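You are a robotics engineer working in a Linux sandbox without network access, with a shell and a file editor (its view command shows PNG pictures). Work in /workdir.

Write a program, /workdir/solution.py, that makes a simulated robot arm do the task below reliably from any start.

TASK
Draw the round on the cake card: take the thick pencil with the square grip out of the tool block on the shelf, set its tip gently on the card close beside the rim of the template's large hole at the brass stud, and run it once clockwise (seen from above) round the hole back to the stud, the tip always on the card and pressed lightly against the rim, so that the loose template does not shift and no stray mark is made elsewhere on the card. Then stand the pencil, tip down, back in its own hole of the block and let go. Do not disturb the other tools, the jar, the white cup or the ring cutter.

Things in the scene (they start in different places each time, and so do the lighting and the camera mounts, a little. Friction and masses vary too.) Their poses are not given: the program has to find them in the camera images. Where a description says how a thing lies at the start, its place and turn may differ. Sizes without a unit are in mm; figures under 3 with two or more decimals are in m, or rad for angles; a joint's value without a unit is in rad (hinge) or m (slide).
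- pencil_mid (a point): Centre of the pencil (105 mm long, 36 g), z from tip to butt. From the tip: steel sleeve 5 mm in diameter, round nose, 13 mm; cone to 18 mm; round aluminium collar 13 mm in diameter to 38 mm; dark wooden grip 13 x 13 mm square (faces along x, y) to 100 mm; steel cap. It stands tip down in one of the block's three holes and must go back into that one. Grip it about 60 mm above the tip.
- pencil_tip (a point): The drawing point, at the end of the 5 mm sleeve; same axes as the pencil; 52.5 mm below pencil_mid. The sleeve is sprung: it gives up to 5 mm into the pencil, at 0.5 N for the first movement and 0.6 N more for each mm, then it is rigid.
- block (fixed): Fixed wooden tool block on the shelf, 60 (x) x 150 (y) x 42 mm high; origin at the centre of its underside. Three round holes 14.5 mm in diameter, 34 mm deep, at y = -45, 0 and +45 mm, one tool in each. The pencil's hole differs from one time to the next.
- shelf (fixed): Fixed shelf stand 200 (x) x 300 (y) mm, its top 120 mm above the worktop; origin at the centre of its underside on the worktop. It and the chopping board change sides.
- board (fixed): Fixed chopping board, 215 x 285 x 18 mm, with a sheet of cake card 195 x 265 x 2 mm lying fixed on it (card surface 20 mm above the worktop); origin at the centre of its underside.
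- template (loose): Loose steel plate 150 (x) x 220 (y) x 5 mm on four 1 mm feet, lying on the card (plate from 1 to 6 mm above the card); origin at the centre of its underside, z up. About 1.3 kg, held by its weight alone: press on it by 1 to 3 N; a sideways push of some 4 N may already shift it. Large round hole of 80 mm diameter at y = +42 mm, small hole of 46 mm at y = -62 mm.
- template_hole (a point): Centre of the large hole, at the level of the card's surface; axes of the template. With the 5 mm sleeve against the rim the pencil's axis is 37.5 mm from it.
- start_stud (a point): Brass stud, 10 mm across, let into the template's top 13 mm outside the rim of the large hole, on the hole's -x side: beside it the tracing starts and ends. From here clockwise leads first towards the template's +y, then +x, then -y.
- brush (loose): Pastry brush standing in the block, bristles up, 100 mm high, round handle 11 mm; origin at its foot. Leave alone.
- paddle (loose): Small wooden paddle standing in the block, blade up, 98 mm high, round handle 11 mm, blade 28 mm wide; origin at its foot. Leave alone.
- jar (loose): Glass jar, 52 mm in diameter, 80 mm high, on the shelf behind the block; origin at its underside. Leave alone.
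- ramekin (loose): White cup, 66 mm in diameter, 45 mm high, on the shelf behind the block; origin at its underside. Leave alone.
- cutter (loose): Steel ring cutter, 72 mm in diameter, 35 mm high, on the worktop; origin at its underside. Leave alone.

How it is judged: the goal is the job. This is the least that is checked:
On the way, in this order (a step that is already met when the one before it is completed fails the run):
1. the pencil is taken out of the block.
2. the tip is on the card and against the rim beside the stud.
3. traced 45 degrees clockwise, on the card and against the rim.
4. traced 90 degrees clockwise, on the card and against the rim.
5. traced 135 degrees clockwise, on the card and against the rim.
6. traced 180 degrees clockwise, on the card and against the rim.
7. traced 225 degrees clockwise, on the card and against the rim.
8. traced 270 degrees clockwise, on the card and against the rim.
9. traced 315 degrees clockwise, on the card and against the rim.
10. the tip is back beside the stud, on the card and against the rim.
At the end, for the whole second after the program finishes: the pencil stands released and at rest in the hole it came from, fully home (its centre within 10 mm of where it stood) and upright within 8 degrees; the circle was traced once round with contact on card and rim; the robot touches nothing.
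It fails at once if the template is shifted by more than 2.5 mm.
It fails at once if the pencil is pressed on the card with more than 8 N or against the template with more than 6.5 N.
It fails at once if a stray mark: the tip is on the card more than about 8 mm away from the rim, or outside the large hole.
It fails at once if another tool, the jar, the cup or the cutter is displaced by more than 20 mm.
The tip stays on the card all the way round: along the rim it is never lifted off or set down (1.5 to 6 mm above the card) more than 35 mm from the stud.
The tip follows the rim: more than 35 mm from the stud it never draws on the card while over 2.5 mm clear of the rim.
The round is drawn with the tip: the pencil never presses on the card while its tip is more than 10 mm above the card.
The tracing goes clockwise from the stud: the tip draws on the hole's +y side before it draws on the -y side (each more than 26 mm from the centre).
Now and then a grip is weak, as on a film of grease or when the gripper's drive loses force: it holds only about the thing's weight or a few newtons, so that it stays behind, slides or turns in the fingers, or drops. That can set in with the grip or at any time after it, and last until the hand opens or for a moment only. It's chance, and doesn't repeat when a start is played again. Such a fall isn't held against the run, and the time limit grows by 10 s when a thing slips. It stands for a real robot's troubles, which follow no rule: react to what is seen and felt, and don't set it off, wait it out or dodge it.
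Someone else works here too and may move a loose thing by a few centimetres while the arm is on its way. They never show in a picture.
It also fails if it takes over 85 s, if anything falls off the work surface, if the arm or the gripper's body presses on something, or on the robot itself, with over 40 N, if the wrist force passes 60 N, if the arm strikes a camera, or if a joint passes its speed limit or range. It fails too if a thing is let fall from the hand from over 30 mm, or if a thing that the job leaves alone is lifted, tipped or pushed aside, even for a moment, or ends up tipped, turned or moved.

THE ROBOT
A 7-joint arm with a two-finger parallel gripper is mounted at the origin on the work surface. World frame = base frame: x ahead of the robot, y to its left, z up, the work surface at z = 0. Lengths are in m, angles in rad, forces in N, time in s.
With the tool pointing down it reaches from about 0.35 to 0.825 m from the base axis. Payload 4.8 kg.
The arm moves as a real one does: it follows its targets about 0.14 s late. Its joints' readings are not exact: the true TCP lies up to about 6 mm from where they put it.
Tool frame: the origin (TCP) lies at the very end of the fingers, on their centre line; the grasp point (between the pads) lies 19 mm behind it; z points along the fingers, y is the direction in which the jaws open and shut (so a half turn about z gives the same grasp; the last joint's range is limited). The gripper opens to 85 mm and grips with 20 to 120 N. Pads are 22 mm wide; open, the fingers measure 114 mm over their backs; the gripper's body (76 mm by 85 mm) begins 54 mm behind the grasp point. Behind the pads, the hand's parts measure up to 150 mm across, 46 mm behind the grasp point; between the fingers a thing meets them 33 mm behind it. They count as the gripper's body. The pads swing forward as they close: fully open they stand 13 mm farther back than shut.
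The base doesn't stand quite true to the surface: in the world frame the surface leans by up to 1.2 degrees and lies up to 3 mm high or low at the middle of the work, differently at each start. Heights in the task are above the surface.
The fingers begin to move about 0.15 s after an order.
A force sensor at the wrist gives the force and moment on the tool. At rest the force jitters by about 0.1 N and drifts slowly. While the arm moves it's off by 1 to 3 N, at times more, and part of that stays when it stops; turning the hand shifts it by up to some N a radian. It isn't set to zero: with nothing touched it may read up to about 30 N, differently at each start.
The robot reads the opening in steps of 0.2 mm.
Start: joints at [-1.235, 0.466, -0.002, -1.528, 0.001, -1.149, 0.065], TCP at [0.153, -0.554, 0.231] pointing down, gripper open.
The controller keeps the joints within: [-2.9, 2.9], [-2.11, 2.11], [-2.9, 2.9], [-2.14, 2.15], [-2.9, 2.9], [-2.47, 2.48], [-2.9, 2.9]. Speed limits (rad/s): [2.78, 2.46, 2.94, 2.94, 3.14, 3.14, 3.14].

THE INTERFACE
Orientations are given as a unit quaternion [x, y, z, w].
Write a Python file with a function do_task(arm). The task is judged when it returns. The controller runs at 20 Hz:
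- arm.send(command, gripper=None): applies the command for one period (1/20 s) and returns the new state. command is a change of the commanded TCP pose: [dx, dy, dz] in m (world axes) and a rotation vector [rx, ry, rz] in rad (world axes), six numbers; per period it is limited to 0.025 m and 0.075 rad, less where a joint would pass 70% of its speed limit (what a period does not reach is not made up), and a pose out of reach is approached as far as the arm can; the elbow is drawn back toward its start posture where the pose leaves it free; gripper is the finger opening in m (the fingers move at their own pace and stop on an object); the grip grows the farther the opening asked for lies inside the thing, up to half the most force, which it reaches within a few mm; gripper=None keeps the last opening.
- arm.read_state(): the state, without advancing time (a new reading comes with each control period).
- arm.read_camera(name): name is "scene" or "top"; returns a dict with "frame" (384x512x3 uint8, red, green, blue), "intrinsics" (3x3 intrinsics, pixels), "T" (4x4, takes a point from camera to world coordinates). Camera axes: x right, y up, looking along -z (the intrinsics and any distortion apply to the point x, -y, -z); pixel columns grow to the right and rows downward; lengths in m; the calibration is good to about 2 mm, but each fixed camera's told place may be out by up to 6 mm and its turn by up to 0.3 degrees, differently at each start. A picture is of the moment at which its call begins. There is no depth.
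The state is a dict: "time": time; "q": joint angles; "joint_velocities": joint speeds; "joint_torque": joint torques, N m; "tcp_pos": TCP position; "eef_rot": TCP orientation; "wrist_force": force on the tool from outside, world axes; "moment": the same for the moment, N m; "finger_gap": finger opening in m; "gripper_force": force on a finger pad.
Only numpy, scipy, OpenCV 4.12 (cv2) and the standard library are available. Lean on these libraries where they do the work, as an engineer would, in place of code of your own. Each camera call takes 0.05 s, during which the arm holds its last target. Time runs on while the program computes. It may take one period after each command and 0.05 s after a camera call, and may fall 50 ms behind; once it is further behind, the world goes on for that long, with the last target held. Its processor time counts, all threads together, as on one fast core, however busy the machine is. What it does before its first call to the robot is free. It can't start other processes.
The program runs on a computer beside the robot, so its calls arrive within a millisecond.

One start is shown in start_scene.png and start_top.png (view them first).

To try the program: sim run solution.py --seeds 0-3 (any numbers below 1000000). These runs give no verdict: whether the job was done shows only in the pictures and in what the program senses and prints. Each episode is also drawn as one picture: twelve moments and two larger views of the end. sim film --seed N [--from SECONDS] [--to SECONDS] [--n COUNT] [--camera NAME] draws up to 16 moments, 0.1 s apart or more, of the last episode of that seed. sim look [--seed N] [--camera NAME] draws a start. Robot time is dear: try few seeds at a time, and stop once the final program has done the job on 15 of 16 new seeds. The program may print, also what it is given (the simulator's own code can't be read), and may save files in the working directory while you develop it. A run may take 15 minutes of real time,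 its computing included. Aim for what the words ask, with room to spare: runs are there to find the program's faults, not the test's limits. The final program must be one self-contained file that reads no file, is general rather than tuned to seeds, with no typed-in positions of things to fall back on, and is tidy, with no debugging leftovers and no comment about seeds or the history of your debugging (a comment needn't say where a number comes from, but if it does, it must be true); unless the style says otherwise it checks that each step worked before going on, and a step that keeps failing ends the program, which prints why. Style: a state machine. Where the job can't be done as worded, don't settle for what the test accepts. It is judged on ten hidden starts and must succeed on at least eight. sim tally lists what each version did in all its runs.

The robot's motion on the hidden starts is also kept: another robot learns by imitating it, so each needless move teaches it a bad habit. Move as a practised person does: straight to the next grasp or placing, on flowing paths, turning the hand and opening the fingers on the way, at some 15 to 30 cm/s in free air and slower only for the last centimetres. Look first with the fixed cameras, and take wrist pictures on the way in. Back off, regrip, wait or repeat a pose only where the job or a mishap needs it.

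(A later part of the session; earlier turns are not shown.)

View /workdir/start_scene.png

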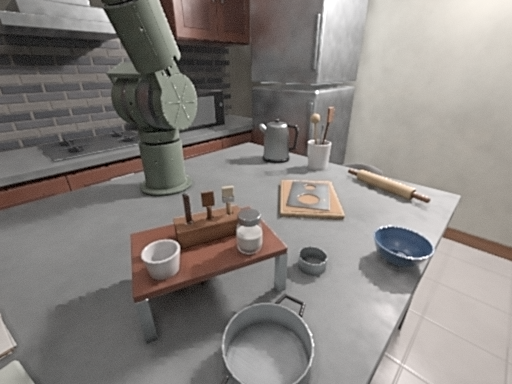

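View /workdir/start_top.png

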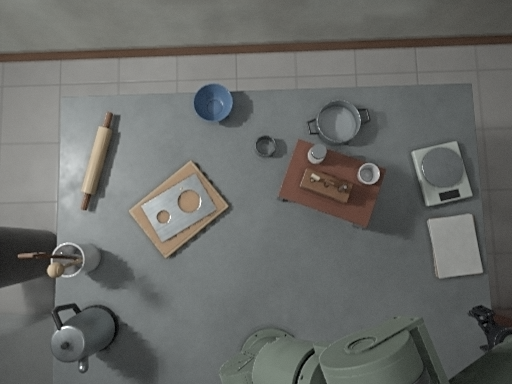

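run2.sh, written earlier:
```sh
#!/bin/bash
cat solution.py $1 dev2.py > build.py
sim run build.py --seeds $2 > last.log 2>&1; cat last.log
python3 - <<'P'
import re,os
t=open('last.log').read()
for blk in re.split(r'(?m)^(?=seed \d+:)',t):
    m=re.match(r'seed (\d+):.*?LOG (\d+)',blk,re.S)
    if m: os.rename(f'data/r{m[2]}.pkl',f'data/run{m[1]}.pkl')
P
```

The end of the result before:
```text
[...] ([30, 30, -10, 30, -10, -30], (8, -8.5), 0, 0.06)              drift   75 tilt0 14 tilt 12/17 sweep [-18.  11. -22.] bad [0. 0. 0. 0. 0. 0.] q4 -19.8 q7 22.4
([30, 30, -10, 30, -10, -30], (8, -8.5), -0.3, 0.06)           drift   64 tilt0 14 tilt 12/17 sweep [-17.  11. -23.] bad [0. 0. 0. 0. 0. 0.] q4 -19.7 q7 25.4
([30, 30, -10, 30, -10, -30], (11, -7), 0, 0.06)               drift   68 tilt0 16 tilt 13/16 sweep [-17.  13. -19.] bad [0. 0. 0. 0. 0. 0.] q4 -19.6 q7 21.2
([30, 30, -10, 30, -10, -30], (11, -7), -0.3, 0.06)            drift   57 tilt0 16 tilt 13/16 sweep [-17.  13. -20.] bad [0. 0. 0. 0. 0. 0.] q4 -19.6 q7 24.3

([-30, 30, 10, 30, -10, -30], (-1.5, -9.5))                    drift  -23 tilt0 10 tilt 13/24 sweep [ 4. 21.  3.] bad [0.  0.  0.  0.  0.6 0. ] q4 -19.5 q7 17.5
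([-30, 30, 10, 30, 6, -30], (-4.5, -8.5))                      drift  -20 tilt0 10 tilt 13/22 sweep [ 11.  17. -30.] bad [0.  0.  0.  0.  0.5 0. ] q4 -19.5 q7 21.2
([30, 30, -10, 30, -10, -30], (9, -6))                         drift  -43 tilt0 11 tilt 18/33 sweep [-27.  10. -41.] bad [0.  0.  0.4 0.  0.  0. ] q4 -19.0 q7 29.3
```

```bash
cd /workdir && cat > qp8.py <<'E'
exec(open('qp6.py').read().split("if __name__")[0])
N=([30,30,-10,30,-10,-30],(9,-6)); M=([-30,30,10,30,-10,-30],(-1.5,-9.5)); O=([-30,30,10,30,6,-30],(-4.5,-8.5))
qR,qL=lay(403)[0],lay(11)[0]
K=[(th,r,f) for th in(-.75,-.2,-.08,.12,.3,.8) for r in(.46,.56,.72) for f in(0,1)]
LS=[(qR if th>0 else qL,at_height(r*H(th),.02),np.pi*(1+f)+th*.5) for th,r,f in K]
with Pool(4) as P:
    rs=[P.map(job,[(l,*c) for l in LS]) for c in (N,M,O)]
    for i,k in enumerate(K): print(str(k).ljust(18),*['| tilt %2.0f yaw %3.0f bad %.1f q4 %.1f'%(r[i][2],r[i][5],r[i][6:12].sum(),r[i][12]) for r in rs])
E
python3 qp8.py; python3 - <<'E'
import pickle,numpy as np,cv2
exec(open('solution.py').read())
L=pickle.load(open('data/run403.pkl','rb')); P=L['pics']
a=cv2.resize(P[0][1]['frame'][...,::-1],(600,450)); b=cv2.imread('pics/film_79_403.png')[675:1125,:600]
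cv2.imwrite('pics/e.png',np.hstack([cv2.resize(x[215:320,175:300],None,fx=5,fy=5,interpolation=cv2.INTER_CUBIC) for x in (a,b,cv2.absdiff(a,b)*3)]))
si=Sight(View(P[0][1],'top'),View(P[1][1],'scene')); print(si.template_seen)
for n,sh,s,tag in P[1:]:
    if n=='scene':
        p=find_template(View(sh,n),si.template); print(tag,None if p is None else ((p-si.template)*[1e3,1e3,57]).round(1))
E
```

View /workdir/pics/e.png

```text
(-0.75, 0.46, 0)   | tilt 42 yaw -42 bad 2.8 q4 -18.8 | tilt 26 yaw   3 bad 0.8 q4 -19.0 | tilt 26 yaw -32 bad 0.0 q4 -19.0
(-0.75, 0.46, 1)   | tilt 23 yaw -42 bad 0.0 q4 -19.1 | tilt 16 yaw   0 bad 0.8 q4 -19.4 | tilt 16 yaw -35 bad 0.0 q4 -19.4
(-0.75, 0.56, 0)   | tilt 23 yaw -47 bad 0.0 q4 -18.3 | tilt 11 yaw  -4 bad 0.6 q4 -19.1 | tilt 14 yaw -31 bad 0.6 q4 -19.0
(-0.75, 0.56, 1)   | tilt 20 yaw -43 bad 0.0 q4 -16.9 | tilt 10 yaw  -3 bad 0.0 q4 -17.8 | tilt 14 yaw -35 bad 0.0 q4 -17.6
(-0.75, 0.72, 0)   | tilt 21 yaw -47 bad 0.0 q4 -14.0 | tilt 10 yaw   2 bad 0.0 q4 -14.9 | tilt 15 yaw -23 bad 0.0 q4 -14.7
(-0.75, 0.72, 1)   | tilt 17 yaw -43 bad 0.0 q4 -14.1 | tilt 14 yaw  -3 bad 0.0 q4 -14.2 | tilt 15 yaw -35 bad 1.0 q4 -14.2
(-0.2, 0.46, 0)    | tilt 28 yaw -43 bad 2.2 q4 -19.1 | tilt 27 yaw  11 bad 1.4 q4 -19.3 | tilt 23 yaw -24 bad 0.0 q4 -19.4
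(-0.2, 0.46, 1)    | tilt 13 yaw -34 bad 0.0 q4 -19.4 | tilt 18 yaw  10 bad 1.6 q4 -19.7 | tilt 12 yaw -28 bad 0.0 q4 -19.7
(-0.2, 0.56, 0)    | tilt 13 yaw -38 bad 0.0 q4 -18.7 | tilt 12 yaw  12 bad 1.2 q4 -19.4 | tilt 10 yaw -19 bad 0.0 q4 -19.4
(-0.2, 0.56, 1)    | tilt 12 yaw -36 bad 0.0 q4 -17.1 | tilt 11 yaw   5 bad 0.0 q4 -18.0 | tilt 10 yaw -30 bad 0.0 q4 -17.8
(-0.2, 0.72, 0)    | tilt 13 yaw -42 bad 0.0 q4 -14.3 | tilt 10 yaw   7 bad 0.0 q4 -15.2 | tilt 10 yaw -23 bad 0.0 q4 -15.0
(-0.2, 0.72, 1)    | tilt 17 yaw -37 bad 0.0 q4 -14.4 | tilt 15 yaw   2 bad 0.0 q4 -14.5 | tilt 15 yaw -30 bad 1.8 q4 -14.5
(-0.08, 0.46, 0)   | tilt 26 yaw -43 bad 2.2 q4 -19.2 | tilt 29 yaw  17 bad 1.6 q4 -19.4 | tilt 23 yaw -20 bad 0.0 q4 -19.4
(-0.08, 0.46, 1)   | tilt 11 yaw -30 bad 0.0 q4 -19.5 | tilt 20 yaw  23 bad 2.4 q4 -19.8 | tilt 12 yaw -20 bad 0.0 q4 -19.8
(-0.08, 0.56, 0)   | tilt 12 yaw -33 bad 0.0 q4 -18.8 | tilt 14 yaw  22 bad 1.4 q4 -19.4 | tilt 10 yaw -13 bad 0.0 q4 -19.4
(-0.08, 0.56, 1)   | tilt 11 yaw -33 bad 0.0 q4 -17.2 | tilt 13 yaw  17 bad 1.6 q4 -18.1 | tilt 10 yaw -24 bad 0.0 q4 -17.9
(-0.08, 0.72, 0)   | tilt 12 yaw -38 bad 0.0 q4 -14.4 | tilt 10 yaw  16 bad 0.0 q4 -15.3 | tilt 10 yaw -17 bad 0.0 q4 -15.1
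(-0.08, 0.72, 1)   | tilt 17 yaw -33 bad 0.0 q4 -14.5 | tilt 15 yaw  10 bad 0.0 q4 -14.5 | tilt 15 yaw -27 bad 1.4 q4 -14.5
(0.12, 0.46, 0)    | tilt 21 yaw -14 bad 1.6 q4 -19.6 | tilt 48 yaw  34 bad 4.0 q4 -19.9 | tilt 28 yaw   3 bad 0.0 q4 -19.9
(0.12, 0.46, 1)    | tilt 10 yaw -19 bad 0.0 q4 -19.8 | tilt 36 yaw  36 bad 3.4 q4 -20.1 | tilt 15 yaw  11 bad 0.0 q4 -20.2
(0.12, 0.56, 0)    | tilt 11 yaw -21 bad 0.0 q4 -19.1 | tilt 29 yaw  31 bad 3.2 q4 -19.8 | tilt 11 yaw   6 bad 0.0 q4 -19.8
(0.12, 0.56, 1)    | tilt 11 yaw -21 bad 0.0 q4 -17.5 | tilt 24 yaw  35 bad 3.2 q4 -18.4 | tilt 11 yaw  -1 bad 0.0 q4 -18.2
(0.12, 0.72, 0)    | tilt 11 yaw -24 bad 0.0 q4 -14.6 | tilt 17 yaw  30 bad 0.0 q4 -15.5 | tilt 10 yaw   2 bad 0.0 q4 -15.3
(0.12, 0.72, 1)    | tilt 17 yaw -25 bad 0.0 q4 -14.6 | tilt 15 yaw  32 bad 2.0 q4 -14.7 | tilt 15 yaw -11 bad 0.0 q4 -14.7
(0.3, 0.46, 0)     | tilt 21 yaw -12 bad 1.8 q4 -19.7 | tilt 51 yaw  35 bad 4.8 q4 -20.0 | tilt 32 yaw   3 bad 0.0 q4 -20.1
(0.3, 0.46, 1)     | tilt 10 yaw -17 bad 0.0 q4 -19.9 | tilt 40 yaw  36 bad 4.4 q4 -20.3 | tilt 17 yaw  18 bad 0.0 q4 -20.3
(0.3, 0.56, 0)     | tilt 11 yaw -21 bad 0.0 q4 -19.2 | tilt 33 yaw  32 bad 4.4 q4 -19.9 | tilt 12 yaw  13 bad 0.0 q4 -19.9
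(0.3, 0.56, 1)     | tilt 11 yaw -19 bad 0.0 q4 -17.6 | tilt 29 yaw  34 bad 3.2 q4 -18.5 | tilt 12 yaw   7 bad 0.0 q4 -18.3
(0.3, 0.72, 0)     | tilt 11 yaw -23 bad 0.0 q4 -14.7 | tilt 20 yaw  29 bad 0.0 q4 -15.6 | tilt 11 yaw   9 bad 0.0 q4 -15.4
(0.3, 0.72, 1)     | tilt 17 yaw -24 bad 0.0 q4 -14.7 | tilt 15 yaw  32 bad 2.4 q4 -14.8 | tilt 15 yaw  -5 bad 0.0 q4 -14.8
(0.8, 0.46, 0)     | tilt 22 yaw  -7 bad 2.0 q4 -20.0 | tilt 56 yaw  37 bad 7.8 q4 -20.4 | tilt 43 yaw   8 bad 2.6 q4 -20.5
(0.8, 0.46, 1)     | tilt 10 yaw -11 bad 0.0 q4 -20.2 | tilt 51 yaw  33 bad 8.2 q4 -20.6 | tilt 29 yaw  17 bad 0.0 q4 -20.7
(0.8, 0.56, 0)     | tilt 11 yaw -20 bad 0.0 q4 -19.4 | tilt 43 yaw  31 bad 4.6 q4 -20.3 | tilt 20 yaw  30 bad 0.0 q4 -20.3
(0.8, 0.56, 1)     | tilt 11 yaw -13 bad 0.0 q4 -17.8 | tilt 40 yaw  29 bad 3.8 q4 -18.8 | tilt 18 yaw  21 bad 0.0 q4 -18.6
(0.8, 0.72, 0)     | tilt 11 yaw -20 bad 0.0 q4 -14.8 | tilt 26 yaw  13 bad 0.0 q4 -15.8 | tilt 15 yaw  18 bad 0.0 q4 -15.6
(0.8, 0.72, 1)     | tilt 17 yaw -20 bad 0.0 q4 -14.9 | tilt 22 yaw  23 bad 6.0 q4 -15.0 | tilt 15 yaw  10 bad 0.0 q4 -15.0
{'top': array([0.42926908, 0.26709691, 0.13877624]), 'scene': array([0.42822894, 0.26482272, 0.14524434])}
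look [-1.  -2.3  0.4]
reach [-1.3 -2.4  0.7]
reach [-1.3 -2.6  0.5]
reach [-0.9 -2.4  0.2]
reach [-1.2 -2.2  0.6]
reach [-0.9 -2.4  0.1]
reach [-0.7 -2.4  0.3]
reach [-1.1 -2.3  0.7]
reach [-1.2 -2.3  0.4]
reach [-1.3 -2.2  0.4]
reach [-1.3 -2.   0.4]
reach [-1.2 -2.5  0.5]
carry [-1.  -2.5  0.7]
carry [-1.  -2.6  0.7]
carry [-1.3 -2.4  0.5]
carry [-1.3 -2.   0.4]
carry [-1.1 -2.6  0.6]
carry [-1.2 -2.3  0.7]
carry [-0.9 -2.6  0.3]
```

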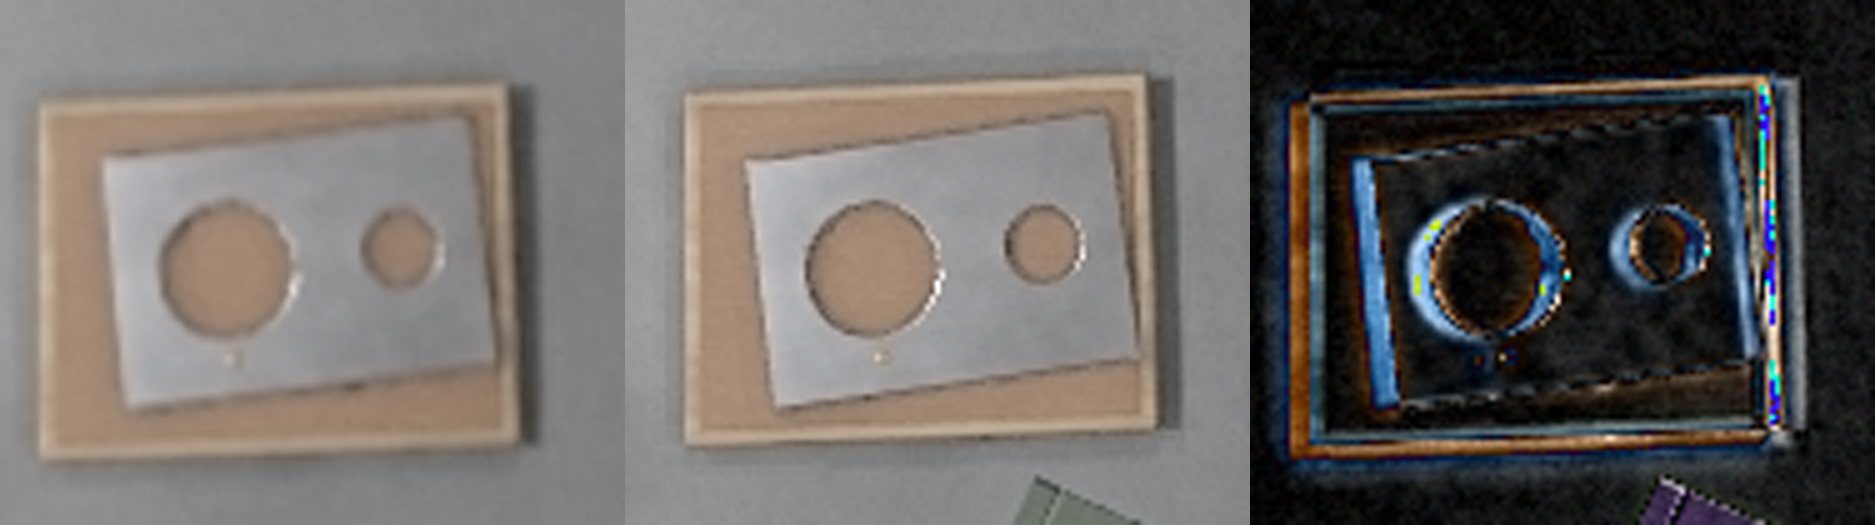

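```bash
cd /workdir && cp solution.py sol_v5.py && python3 - <<'E'
s=open('solution.py').read()
def sub(a,b):
    global s
    assert s.count(a)==1,(a,s.count(a))
    s=s.replace(a,b)
a=s.index("# The joints' ways in the stroke"); b=s.index("WRIST_TO_TIP, WRIST_RANGE =")
s=s[:a]+'''# The joints' ways in the stroke, and the lean (sideways, outwards) that it starts from and passes
# back through. Which ways cost the least lean depends on where the stud lies.
Stroke = collections.namedtuple("Stroke", "ways lean")
LEFT_STROKE = Stroke(np.array([30, 30, -10, 30, -10, -30]), np.radians([9, -6]))
MIDDLE_STROKE = Stroke(np.array([-30, 30, 10, 30, 6, -30]), np.radians([-4.5, -8.5]))
RIGHT_STROKE = Stroke(np.array([-30, 30, 10, 30, -10, -30]), np.radians([-1.5, -9.5]))
'''+s[b:]
sub('''        self.stroke = RIGHT_STROKE if bearing < 1.5 * (reach - 0.63) else LEFT_STROKE
''','''        if bearing > 0:
            self.stroke = LEFT_STROKE
        else:
            self.stroke = MIDDLE_STROKE if bearing > 1.5 * (reach - 0.63) else RIGHT_STROKE
''')
sub('''            raise Slipped("the stroke makes no headway")
''','''            rot = robot.rot
''')
sub("MAX_LEAN = np.radians(33)","MAX_LEAN = np.radians(35)")
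sub("        self.drawn = False\n","        self.drawn = self.in_hole = False\n")
sub('''        raise Slipped("the card was not felt")
''','''        raise Slipped("the card was not felt")

    def lift_off(self):
        """Let the tip run out, away from the rim and up from the card."""
        self.in_hole = False
        centre = self.aimed - TRACE_RADIUS * heading(self.stud_angle)
        onward, inward = self.velocity * [1, 1, 0], limited((centre - self.tip_target()) * [1, 1, 0], 0.008)
        for share in np.arange(1, 7) / 6:
            self.glide_tip((1 - share) * onward + inward + 0.024 * share * UP)
''')
sub('''        onward, inward = speed * heading(angle - np.pi / 2), -0.008 * heading(angle)
        for share in np.arange(1, 7) / 6:
            self.glide_tip((1 - share) * onward + inward + 0.024 * share * UP)
        return self.carry_back
''','''        self.lift_off()
        return self.carry_back
''')
sub("        self.velocity = -HOVER_SPEED * UP\n","        self.velocity, self.in_hole = -HOVER_SPEED * UP, True\n")
sub('''        self.robot.halt()
        if self.sight.before_slip''','''        if self.in_hole:
            self.lift_off()
        else:
            self.robot.halt()
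        if self.sight.before_slip''')
sub('''            self.glide_tip((0 if on_rim else 0.002) * out + self.press_speed() * UP)
''','''            if self.tip_target()[2] < landing[2] - 0.008:
                raise Slipped("the pencil slides up in the fingers")
            self.glide_tip((0 if on_rim else 0.002) * out + self.press_speed() * UP)
''')
sub('''        robot.halt()
        if over_hole''','''        robot.halt()
        if over_hole''')
open('solution.py','w').write(s)
E
python3 -m pyflakes solution.py; awk 'length>110{print NR": "length}' solution.py
cat > tr3.py <<'E'
from bias import *
ims=[]
for n in sys.argv[1:]:
    D=get(n); x,r=fit(D); b=(D['o'][:,:2]@x[:2])*D['t']/D['t'][-1]; p=-(D['f']*D['o']).sum(1)
    S=[s for s in pickle.load(open(f'data/run{n}.pkl','rb'))['steps'] if s['tag']=='trace']; q=np.array([s['q'] for s in S[:-6]]); qd=np.gradient(q,axis=0)[:,:6]*20e3*np.sign(q[-1]-q[0])[:6]
    print(n,x,np.percentile(p+b,[0,5,50,95,100]),'tilt',[np.degrees(np.arccos(-R.from_quat(s['eef_rot']).apply([0,0,1])[2])).round() for s in (S[0],S[-1])],'minqd',qd.min(0),'q',q[-1])
    plot(D['t'],[(f'{n} true push, bias, fz',np.c_[p+b,b,D['f'][:,2]])],'pics/p.png',H=260); ims.append(cv2.imread('pics/p.png'))
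cv2.imwrite('pics/p.png',np.vstack(ims))
E
./run2.sh f0.py 403,306,401 | grep -v '^    [0-9]'; python3 tr3.py 403 306 401
```

View /workdir/pics/p.png

```text
seed 403: ran (32.66 s, 0.06 s of it while the program computed)
  peaks (forces smoothed over 0.04 s; joint_speed as a share of its limit): {'wrist_N': 16.78, 'joint_speed': 0.3}
  printed:
    traced with 0.9 to 3.3 N on the rim, 1.1 to 2.9 N on the card
    the template is seen 0.2 mm from where it lay
    the round is drawn and the pencil is back in its hole
    LOG 43010815
seed 306: ran (33.21 s, 0.06 s of it while the program computed)
  peaks (forces smoothed over 0.04 s; joint_speed as a share of its limit): {'wrist_N': 10.41, 'joint_speed': 0.38}
  printed:
    traced with 0.2 to 3.2 N on the rim, 0.9 to 2.9 N on the card
    the template is seen 0.1 mm from where it lay
    the round is drawn and the pencil is back in its hole
    LOG 44544864
seed 401: ran (33.82 s, 0.07 s of it while the program computed)
  peaks (forces smoothed over 0.04 s; joint_speed as a share of its limit): {'wrist_N': 12.62, 'joint_speed': 0.27}
  printed:
    traced with -0.1 to 3.1 N on the rim, 1.3 to 2.6 N on the card
    the template is seen 0.1 mm from where it lay
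    the round is drawn and the pencil is back in its hole
    LOG 42992081
seed 306 drawn, picture: /workdir/pics/film_83_306.png
seed 401 drawn, picture: /workdir/pics/film_83_401.png
seed 403 drawn, picture: /workdir/pics/film_83_403.png
3 run
403 [ 0.32 -0.27  1.19] [0.64 1.3  2.03 2.98 3.38] tilt [np.float64(5.0), np.float64(16.0)] minqd [2.76 6.61 1.16 4.72 4.03 2.6 ] q [ 0.86  0.69 -0.11 -1.69 -0.06 -1.01  2.05]
306 [-0.65 -0.46  1.53] [0.33 0.87 2.01 2.96 3.1 ] tilt [np.float64(5.0), np.float64(13.0)] minqd [2.93 6.94 1.7  4.96 3.65 2.86] q [ 0.84  0.83 -0.03 -1.36 -0.15 -1.12  2.09]
401 [-0.32  0.11  1.19] [-0.06  0.71  1.96  2.72  3.11] tilt [np.float64(2.0), np.float64(19.0)] minqd [2.64 5.54 3.3  4.96 1.67 8.77] q [-0.24  0.72  0.04 -1.59  0.01 -1.14  1.56]
```

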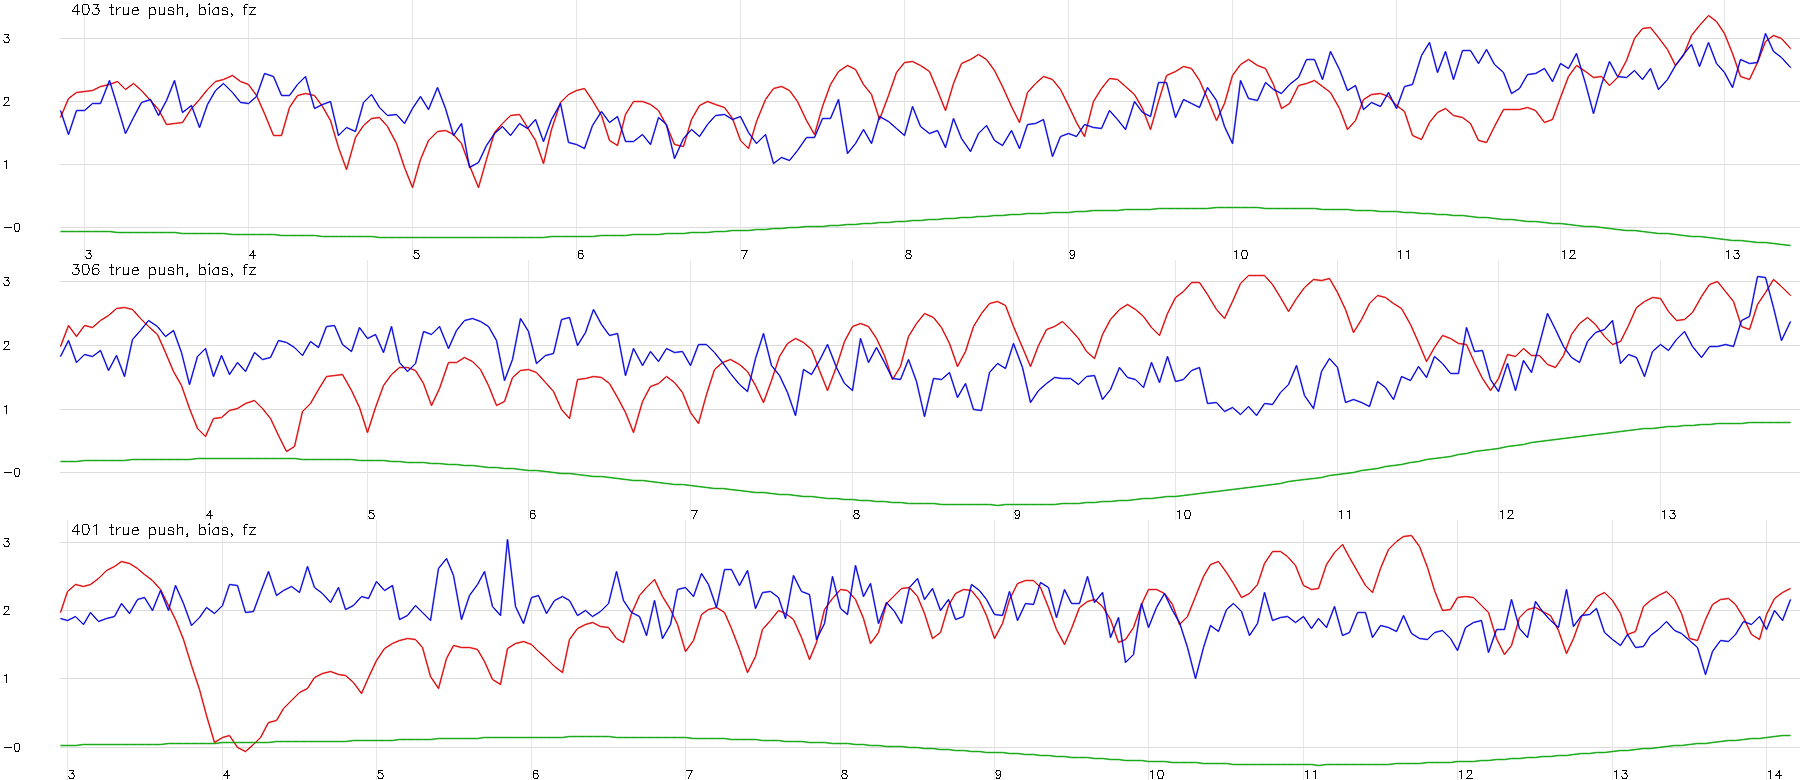

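```bash
cd /workdir && cat > f4.py <<'E'
def fault(s,c,g):
    if _tag[0]=='trace' and _visits['trace']==1 and _now[0]-_since[0]>1.6: raise Slipped('injected')
    if _tag[0]=='trace' and _visits['trace']==2 and _now[0]-_since[0]>0.2:
        if s.weak is None: s.weak=s.a.read_state()['finger_gap']+0.0014
        st=dict(s.a.send(c,s.weak)); st['gripper_force']=60.0
        return st
    if _tag[0] in('break_off',): g=0.0
    return s.a.send(c,g)
E
./run2.sh f4.py 402; python3 - <<'E'
import pickle,numpy as np
S=pickle.load(open('/workdir/data/run402.pkl','rb'))['steps']
for i,s in enumerate(S):
    if s['tag']=='break_off' or S[i-5]['tag']=='break_off': print(round(s['time'],2),s['tag'],s['w'][:3].round(1))
E
```

```text
seed 402: ran (32.11 s, 0.06 s of it while the program computed)
  peaks (forces smoothed over 0.04 s; joint_speed as a share of its limit): {'wrist_N': 4.77, 'joint_speed': 0.26}
  printed:
    0.00 look [ 153.2 -553.7  230.6]
    0.00 reach [ 153.2 -553.7  230.6]
    3.71 grasp [ 490.8 -130.8  187.8]
    5.26 carry [ 491.1 -130.7  187.8]
    8.96 touch_down [629.  188.1  91.3]
    11.16 find_rim [633.4 189.6  74.8]
    11.81 trace [634.6 189.8  74.2]
    trace: injected; taking the pencil back for a new grip
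    13.41 break_off [628.  169.8  74.3]
    13.71 carry_back [624.9 168.4  77.5]
    16.56 insert [ 491.4 -131.   230.2]
    18.51 release [ 491.4 -131.   185.8]
    18.81 reach [ 491.4 -131.   185.8]
    19.06 grasp [ 492.8 -134.6  190.1]
    20.56 carry [ 492.8 -134.6  190.1]
    24.26 touch_down [630.1 184.5  92.9]
    26.51 find_rim [635.3 185.2  76.1]
    26.86 trace [635.9 185.3  75.6]
    trace: the pencil gives way in the fingers; taking the pencil back for a new grip
    30.31 break_off [638.3 168.7  72.5]
    break_off: the pencil has left the fingers
    30.51 look_for_pencil [637.6 168.8  73.9]
    giving up: the pencil has fallen and no longer stands in the block
    LOG 40030797
seed 402 drawn, picture: /workdir/pics/film_84_402.png
1 run
13.46 break_off [-1.   2.8  1.6]
13.51 break_off [-0.8  2.1  2.3]
13.56 break_off [0.  2.  2.2]
13.61 break_off [0.6 0.8 2.2]
13.66 break_off [0.8 0.8 1.9]
13.71 break_off [ 0.4 -0.2  1.7]
13.76 carry_back [ 0.6 -0.3  0.8]
13.81 carry_back [ 0.2 -0.1  0.6]
13.86 carry_back [ 0.4 -0.1 -0.2]
13.91 carry_back [ 0.2 -0.8 -0.5]
13.96 carry_back [ 0.6 -0.5 -0.9]
30.36 break_off [0.1 0.1 0.7]
30.41 break_off [0.2 0.2 0.5]
30.46 break_off [0.4 0.3 0.5]
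30.51 break_off [0.3 0.2 0.4]
30.61 look_for_pencil [ 0.2 -0.   0.8]
30.66 look_for_pencil [ 0.3 -0.4  0.8]
30.71 look_for_pencil [0.2 0.1 0.5]
30.76 look_for_pencil [0.2 0.3 0.3]
```

```bash
cd /workdir && md5sum solution.py && sim run solution.py --seeds 500-503
```

```text
a71a9b6547cff9c960563a8eb199fda0  solution.py
seed 500: ran (31.72 s, 0.07 s of it while the program computed)
  peaks (forces smoothed over 0.04 s; joint_speed as a share of its limit): {'wrist_N': 7.72, 'joint_speed': 0.27}
  printed:
    traced with 1.0 to 2.9 N on the rim, 1.2 to 2.7 N on the card
    the template is seen 1.1 mm from where it lay
    the round is drawn and the pencil is back in its hole
seed 501: ran (32.62 s, 0.07 s of it while the program computed)
  peaks (forces smoothed over 0.04 s; joint_speed as a share of its limit): {'wrist_N': 8.13, 'joint_speed': 0.25}
  printed:
    traced with 0.9 to 3.0 N on the rim, 1.3 to 2.6 N on the card
    the template is seen 0.1 mm from where it lay
    the round is drawn and the pencil is back in its hole
seed 502: ran (33.08 s, 0.08 s of it while the program computed)
  peaks (forces smoothed over 0.04 s; joint_speed as a share of its limit): {'wrist_N': 14.84, 'joint_speed': 0.25}
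  printed:
    traced with 1.1 to 3.0 N on the rim, 1.3 to 2.6 N on the card
    the template is seen 0.1 mm from where it lay
    the round is drawn and the pencil is back in its hole
seed 503: ran (31.52 s, 0.07 s of it while the program computed)
  peaks (forces smoothed over 0.04 s; joint_speed as a share of its limit): {'wrist_N': 16.09, 'joint_speed': 0.43}
  printed:
    traced with 1.1 to 2.8 N on the rim, 1.4 to 2.7 N on the card
    the template is seen 0.3 mm from where it lay
    the round is drawn and the pencil is back in its hole
seed 500 drawn, picture: /workdir/pics/film_88_500.png
seed 501 drawn, picture: /workdir/pics/film_88_501.png
seed 502 drawn, picture: /workdir/pics/film_88_502.png
seed 503 drawn, picture: /workdir/pics/film_88_503.png
4 run
```

```bash
cd /workdir && sim run solution.py --seeds 504-507
```

View /workdir/pics/film_88_500.png

```text
seed 504: ran (31.22 s, 0.07 s of it while the program computed)
  peaks (forces smoothed over 0.04 s; joint_speed as a share of its limit): {'wrist_N': 7.45, 'joint_speed': 0.36}
  printed:
    traced with 1.2 to 3.9 N on the rim, 1.3 to 3.0 N on the card
    the template is seen 0.2 mm from where it lay
    the round is drawn and the pencil is back in its hole
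seed 505: ran (31.57 s, 0.07 s of it while the program computed)
  peaks (forces smoothed over 0.04 s; joint_speed as a share of its limit): {'wrist_N': 5.93, 'joint_speed': 0.42}
  printed:
    traced with 0.9 to 3.0 N on the rim, 1.2 to 2.5 N on the card
    the template is seen 0.4 mm from where it lay
    the round is drawn and the pencil is back in its hole
seed 506: ran (31.12 s, 0.07 s of it while the program computed)
  peaks (forces smoothed over 0.04 s; joint_speed as a share of its limit): {'wrist_N': 6.34, 'joint_speed': 0.3}
  printed:
    traced with 0.6 to 3.0 N on the rim, 1.2 to 2.6 N on the card
    the template is seen 0.2 mm from where it lay
    the round is drawn and the pencil is back in its hole
seed 507: ran (31.42 s, 0.07 s of it while the program computed)
  peaks (forces smoothed over 0.04 s; joint_speed as a share of its limit): {'wrist_N': 5.87, 'joint_speed': 0.26}
  printed:
    traced with 1.0 to 2.9 N on the rim, 1.3 to 2.9 N on the card
    the template is seen 0.0 mm from where it lay
    the round is drawn and the pencil is back in its hole
seed 504 drawn, picture: /workdir/pics/film_92_504.png
seed 505 drawn, picture: /workdir/pics/film_92_505.png
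seed 506 drawn, picture: /workdir/pics/film_92_506.png
seed 507 drawn, picture: /workdir/pics/film_92_507.png
4 run
```

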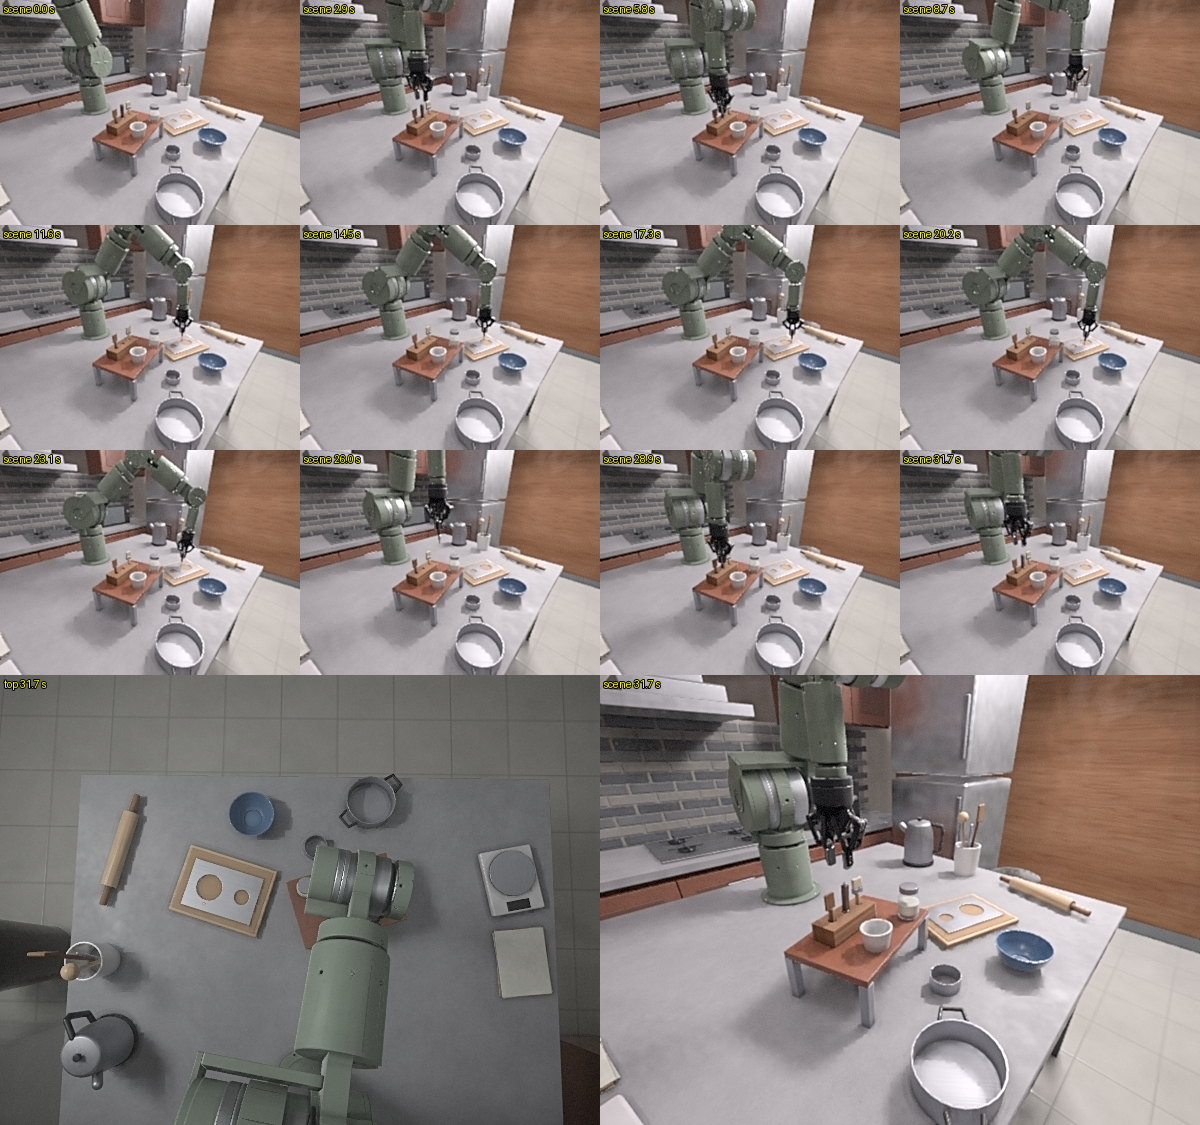

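```bash
cd /workdir && sim run solution.py --seeds 508-511
```

```text
seed 508: ran (32.87 s, 0.07 s of it while the program computed)
  peaks (forces smoothed over 0.04 s; joint_speed as a share of its limit): {'wrist_N': 9.4, 'joint_speed': 0.28}
  printed:
    traced with 0.9 to 2.8 N on the rim, 1.5 to 2.5 N on the card
    the template is seen 0.2 mm from where it lay
    the round is drawn and the pencil is back in its hole
seed 509: ran (32.46 s, 0.06 s of it while the program computed)
  peaks (forces smoothed over 0.04 s; joint_speed as a share of its limit): {'wrist_N': 10.74, 'joint_speed': 0.36}
  printed:
    traced with 1.1 to 3.0 N on the rim, 1.1 to 2.8 N on the card
    the template is seen 0.2 mm from where it lay
    the round is drawn and the pencil is back in its hole
seed 510: ran (31.25 s, 0.05 s of it while the program computed)
  peaks (forces smoothed over 0.04 s; joint_speed as a share of its limit): {'wrist_N': 8.22, 'joint_speed': 0.33}
  printed:
    traced with 0.3 to 3.0 N on the rim, 1.3 to 2.5 N on the card
    the template is seen 0.3 mm from where it lay
    the round is drawn and the pencil is back in its hole
seed 511: ran (32.66 s, 0.06 s of it while the program computed)
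  peaks (forces smoothed over 0.04 s; joint_speed as a share of its limit): {'wrist_N': 3.87, 'joint_speed': 0.39}
  printed:
    traced with 0.9 to 3.0 N on the rim, 1.0 to 2.5 N on the card
    the template is seen 0.2 mm from where it lay
    the round is drawn and the pencil is back in its hole
seed 508 drawn, picture: /workdir/pics/film_96_508.png
seed 509 drawn, picture: /workdir/pics/film_96_509.png
seed 510 drawn, picture: /workdir/pics/film_96_510.png
seed 511 drawn, picture: /workdir/pics/film_96_511.png
4 run
```

```bash
cd /workdir && sim run solution.py --seeds 512-515; sim tally | tail -8; python3 - <<'E'
import cv2,numpy as np,glob
f=sorted(glob.glob('pics/film_*_5[01][0-9].png'),key=lambda x:x[-7:-4]); ims=[]
for x in f:
    im=cv2.imread(x)[790:1090,700:1100].copy(); cv2.putText(im,x[-7:-4],(5,25),0,.8,(0,255,255),2); ims.append(im)
cv2.imwrite('pics/e.png',np.vstack([np.hstack(ims[i:i+4]) for i in range(0,16,4)]))
E
```

View /workdir/pics/e.png

```text
seed 512: ran (33.87 s, 0.07 s of it while the program computed)
  peaks (forces smoothed over 0.04 s; joint_speed as a share of its limit): {'wrist_N': 8.97, 'joint_speed': 0.29}
  printed:
    the tip has landed high; making sure that it is inside the hole
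    traced with 0.9 to 3.0 N on the rim, 1.4 to 2.6 N on the card
    the template is seen 0.1 mm from where it lay
    the round is drawn and the pencil is back in its hole
seed 513: ran (31.17 s, 0.07 s of it while the program computed)
  peaks (forces smoothed over 0.04 s; joint_speed as a share of its limit): {'wrist_N': 5.91, 'joint_speed': 0.28}
  printed:
    traced with 0.5 to 2.7 N on the rim, 1.4 to 2.6 N on the card
    the template is seen 0.2 mm from where it lay
    the round is drawn and the pencil is back in its hole
seed 514: ran (30.92 s, 0.07 s of it while the program computed)
  peaks (forces smoothed over 0.04 s; joint_speed as a share of its limit): {'wrist_N': 6.65, 'joint_speed': 0.29}
  printed:
    traced with 0.9 to 2.9 N on the rim, 1.5 to 2.8 N on the card
    the template is seen 0.2 mm from where it lay
    the round is drawn and the pencil is back in its hole
seed 515: ran (35.17 s, 0.07 s of it while the program computed)
  peaks (forces smoothed over 0.04 s; joint_speed as a share of its limit): {'wrist_N': 10.55, 'joint_speed': 0.26}
  printed:
    the tip has landed high; making sure that it is inside the hole
    traced with 1.2 to 3.5 N on the rim, 0.8 to 2.5 N on the card
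    the template is seen 0.1 mm from where it lay
    the round is drawn and the pencil is back in its hole
seed 512 drawn, picture: /workdir/pics/film_100_512.png
seed 513 drawn, picture: /workdir/pics/film_100_513.png
seed 514 drawn, picture: /workdir/pics/film_100_514.png
seed 515 drawn, picture: /workdir/pics/film_100_515.png
4 run
version 21, solution.py: 4 runs, on seeds 304-307; peak wrist force 11 N, highest fall 2 mm, largest shift of a thing to be left alone 7 mm
version 22, build.py: 1 runs, on seeds 306; peak wrist force 10 N, highest fall 2 mm, largest shift of a thing to be left alone 7 mm
version 23, build.py: 2 runs, on seeds 204,306; peak wrist force 10 N, highest fall 1 mm, largest shift of a thing to be left alone 8 mm
version 24, solution.py: 4 runs, on seeds 400-403; peak wrist force 16 N, highest fall 2 mm, largest shift of a thing to be left alone 8 mm
version 25, build.py: 1 runs, on seeds 403; peak wrist force 16 N, highest fall 0 mm, largest shift of a thing to be left alone 531 mm
version 26, build.py: 3 runs, on seeds 306,401,403; peak wrist force 17 N, highest fall 2 mm, largest shift of a thing to be left alone 6 mm
version 27, build.py: 1 runs, on seeds 402; peak wrist force 5 N, highest fall 28 mm, largest shift of a thing to be left alone 389 mm
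version 28, solution.py as it stands: 16 runs, on seeds 500-515; peak wrist force 16 N, highest fall 3 mm, largest shift of a thing to be left alone 6 mm
```

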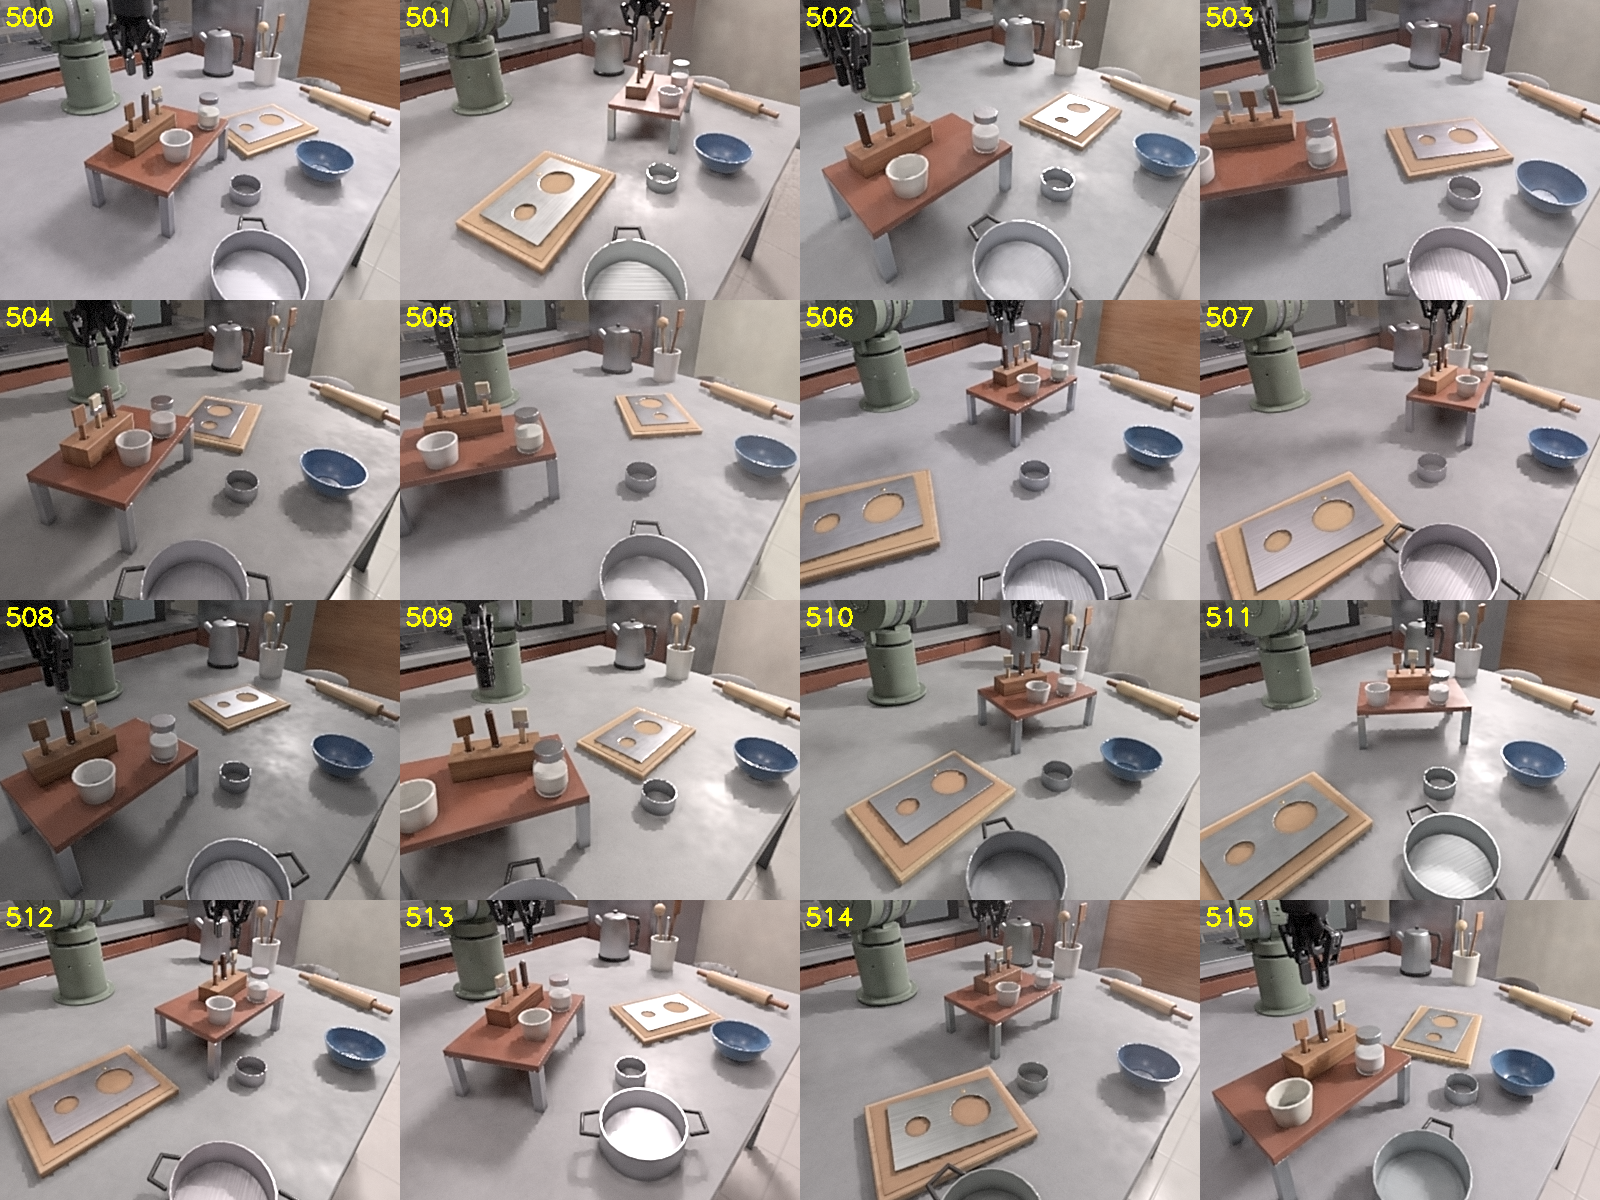

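```bash
cd /workdir && sed -i "s/^src=.*/src=open('solution.py').read()/" ba.py && python3 ba.py 306 403 401; md5sum solution.py; grep -n -i -E 'seed|debug|open\(' solution.py
```

View /workdir/pics/ba.png

```text
306 template shift [-0.03 -0.14 -0.23]
403 template shift [-0.09 -0.14  0.19]
401 template shift [-0.06 -0.12  0.08]
a71a9b6547cff9c960563a8eb199fda0  solution.py
```

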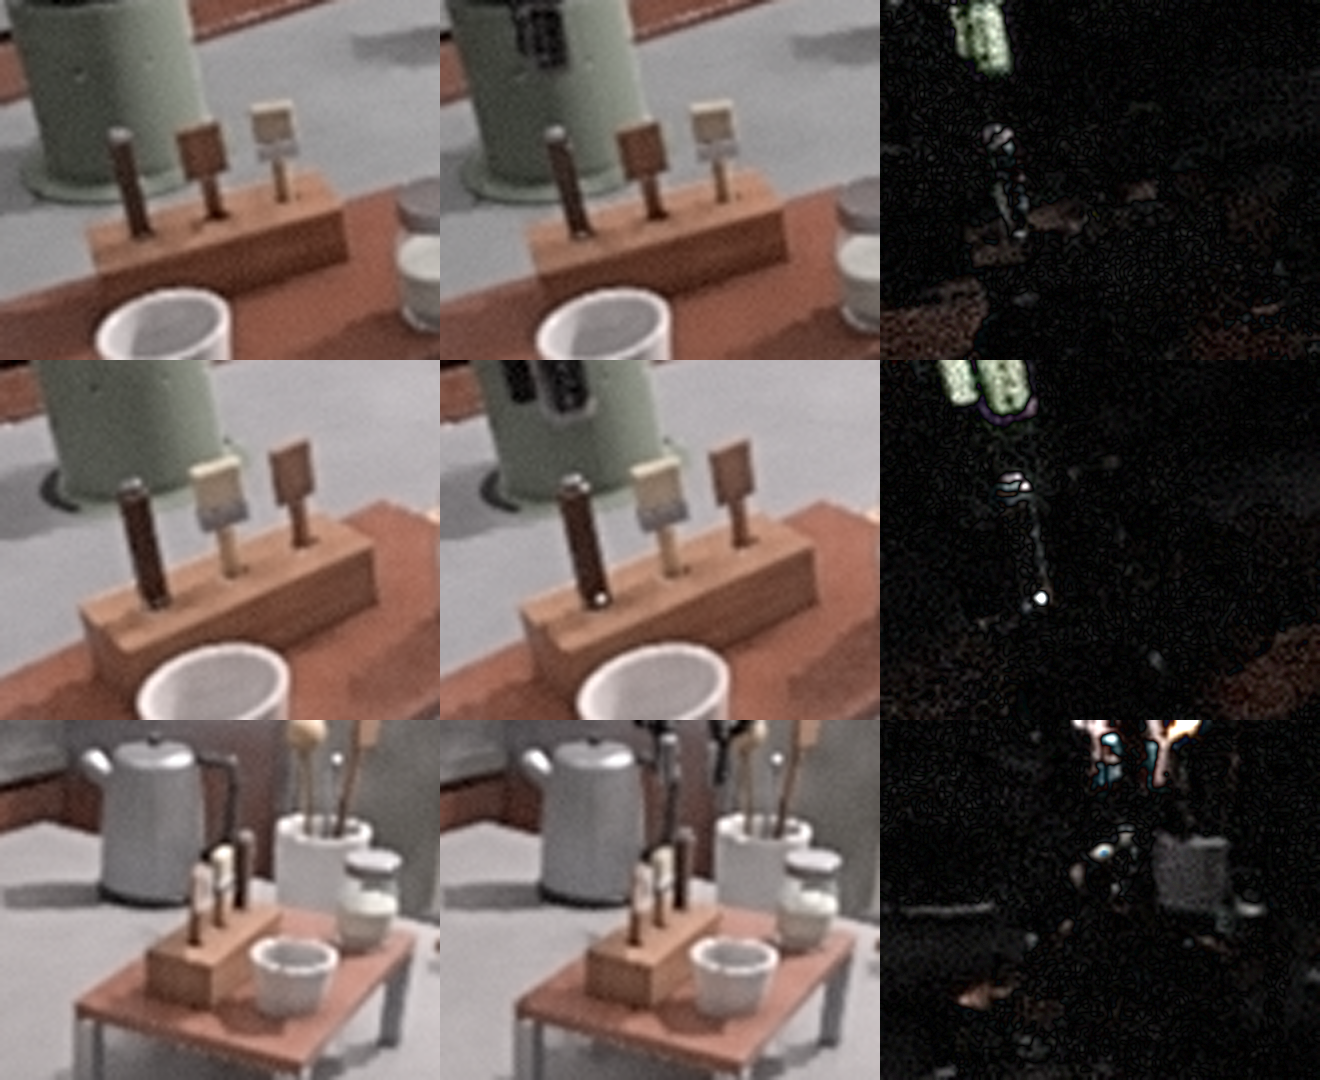

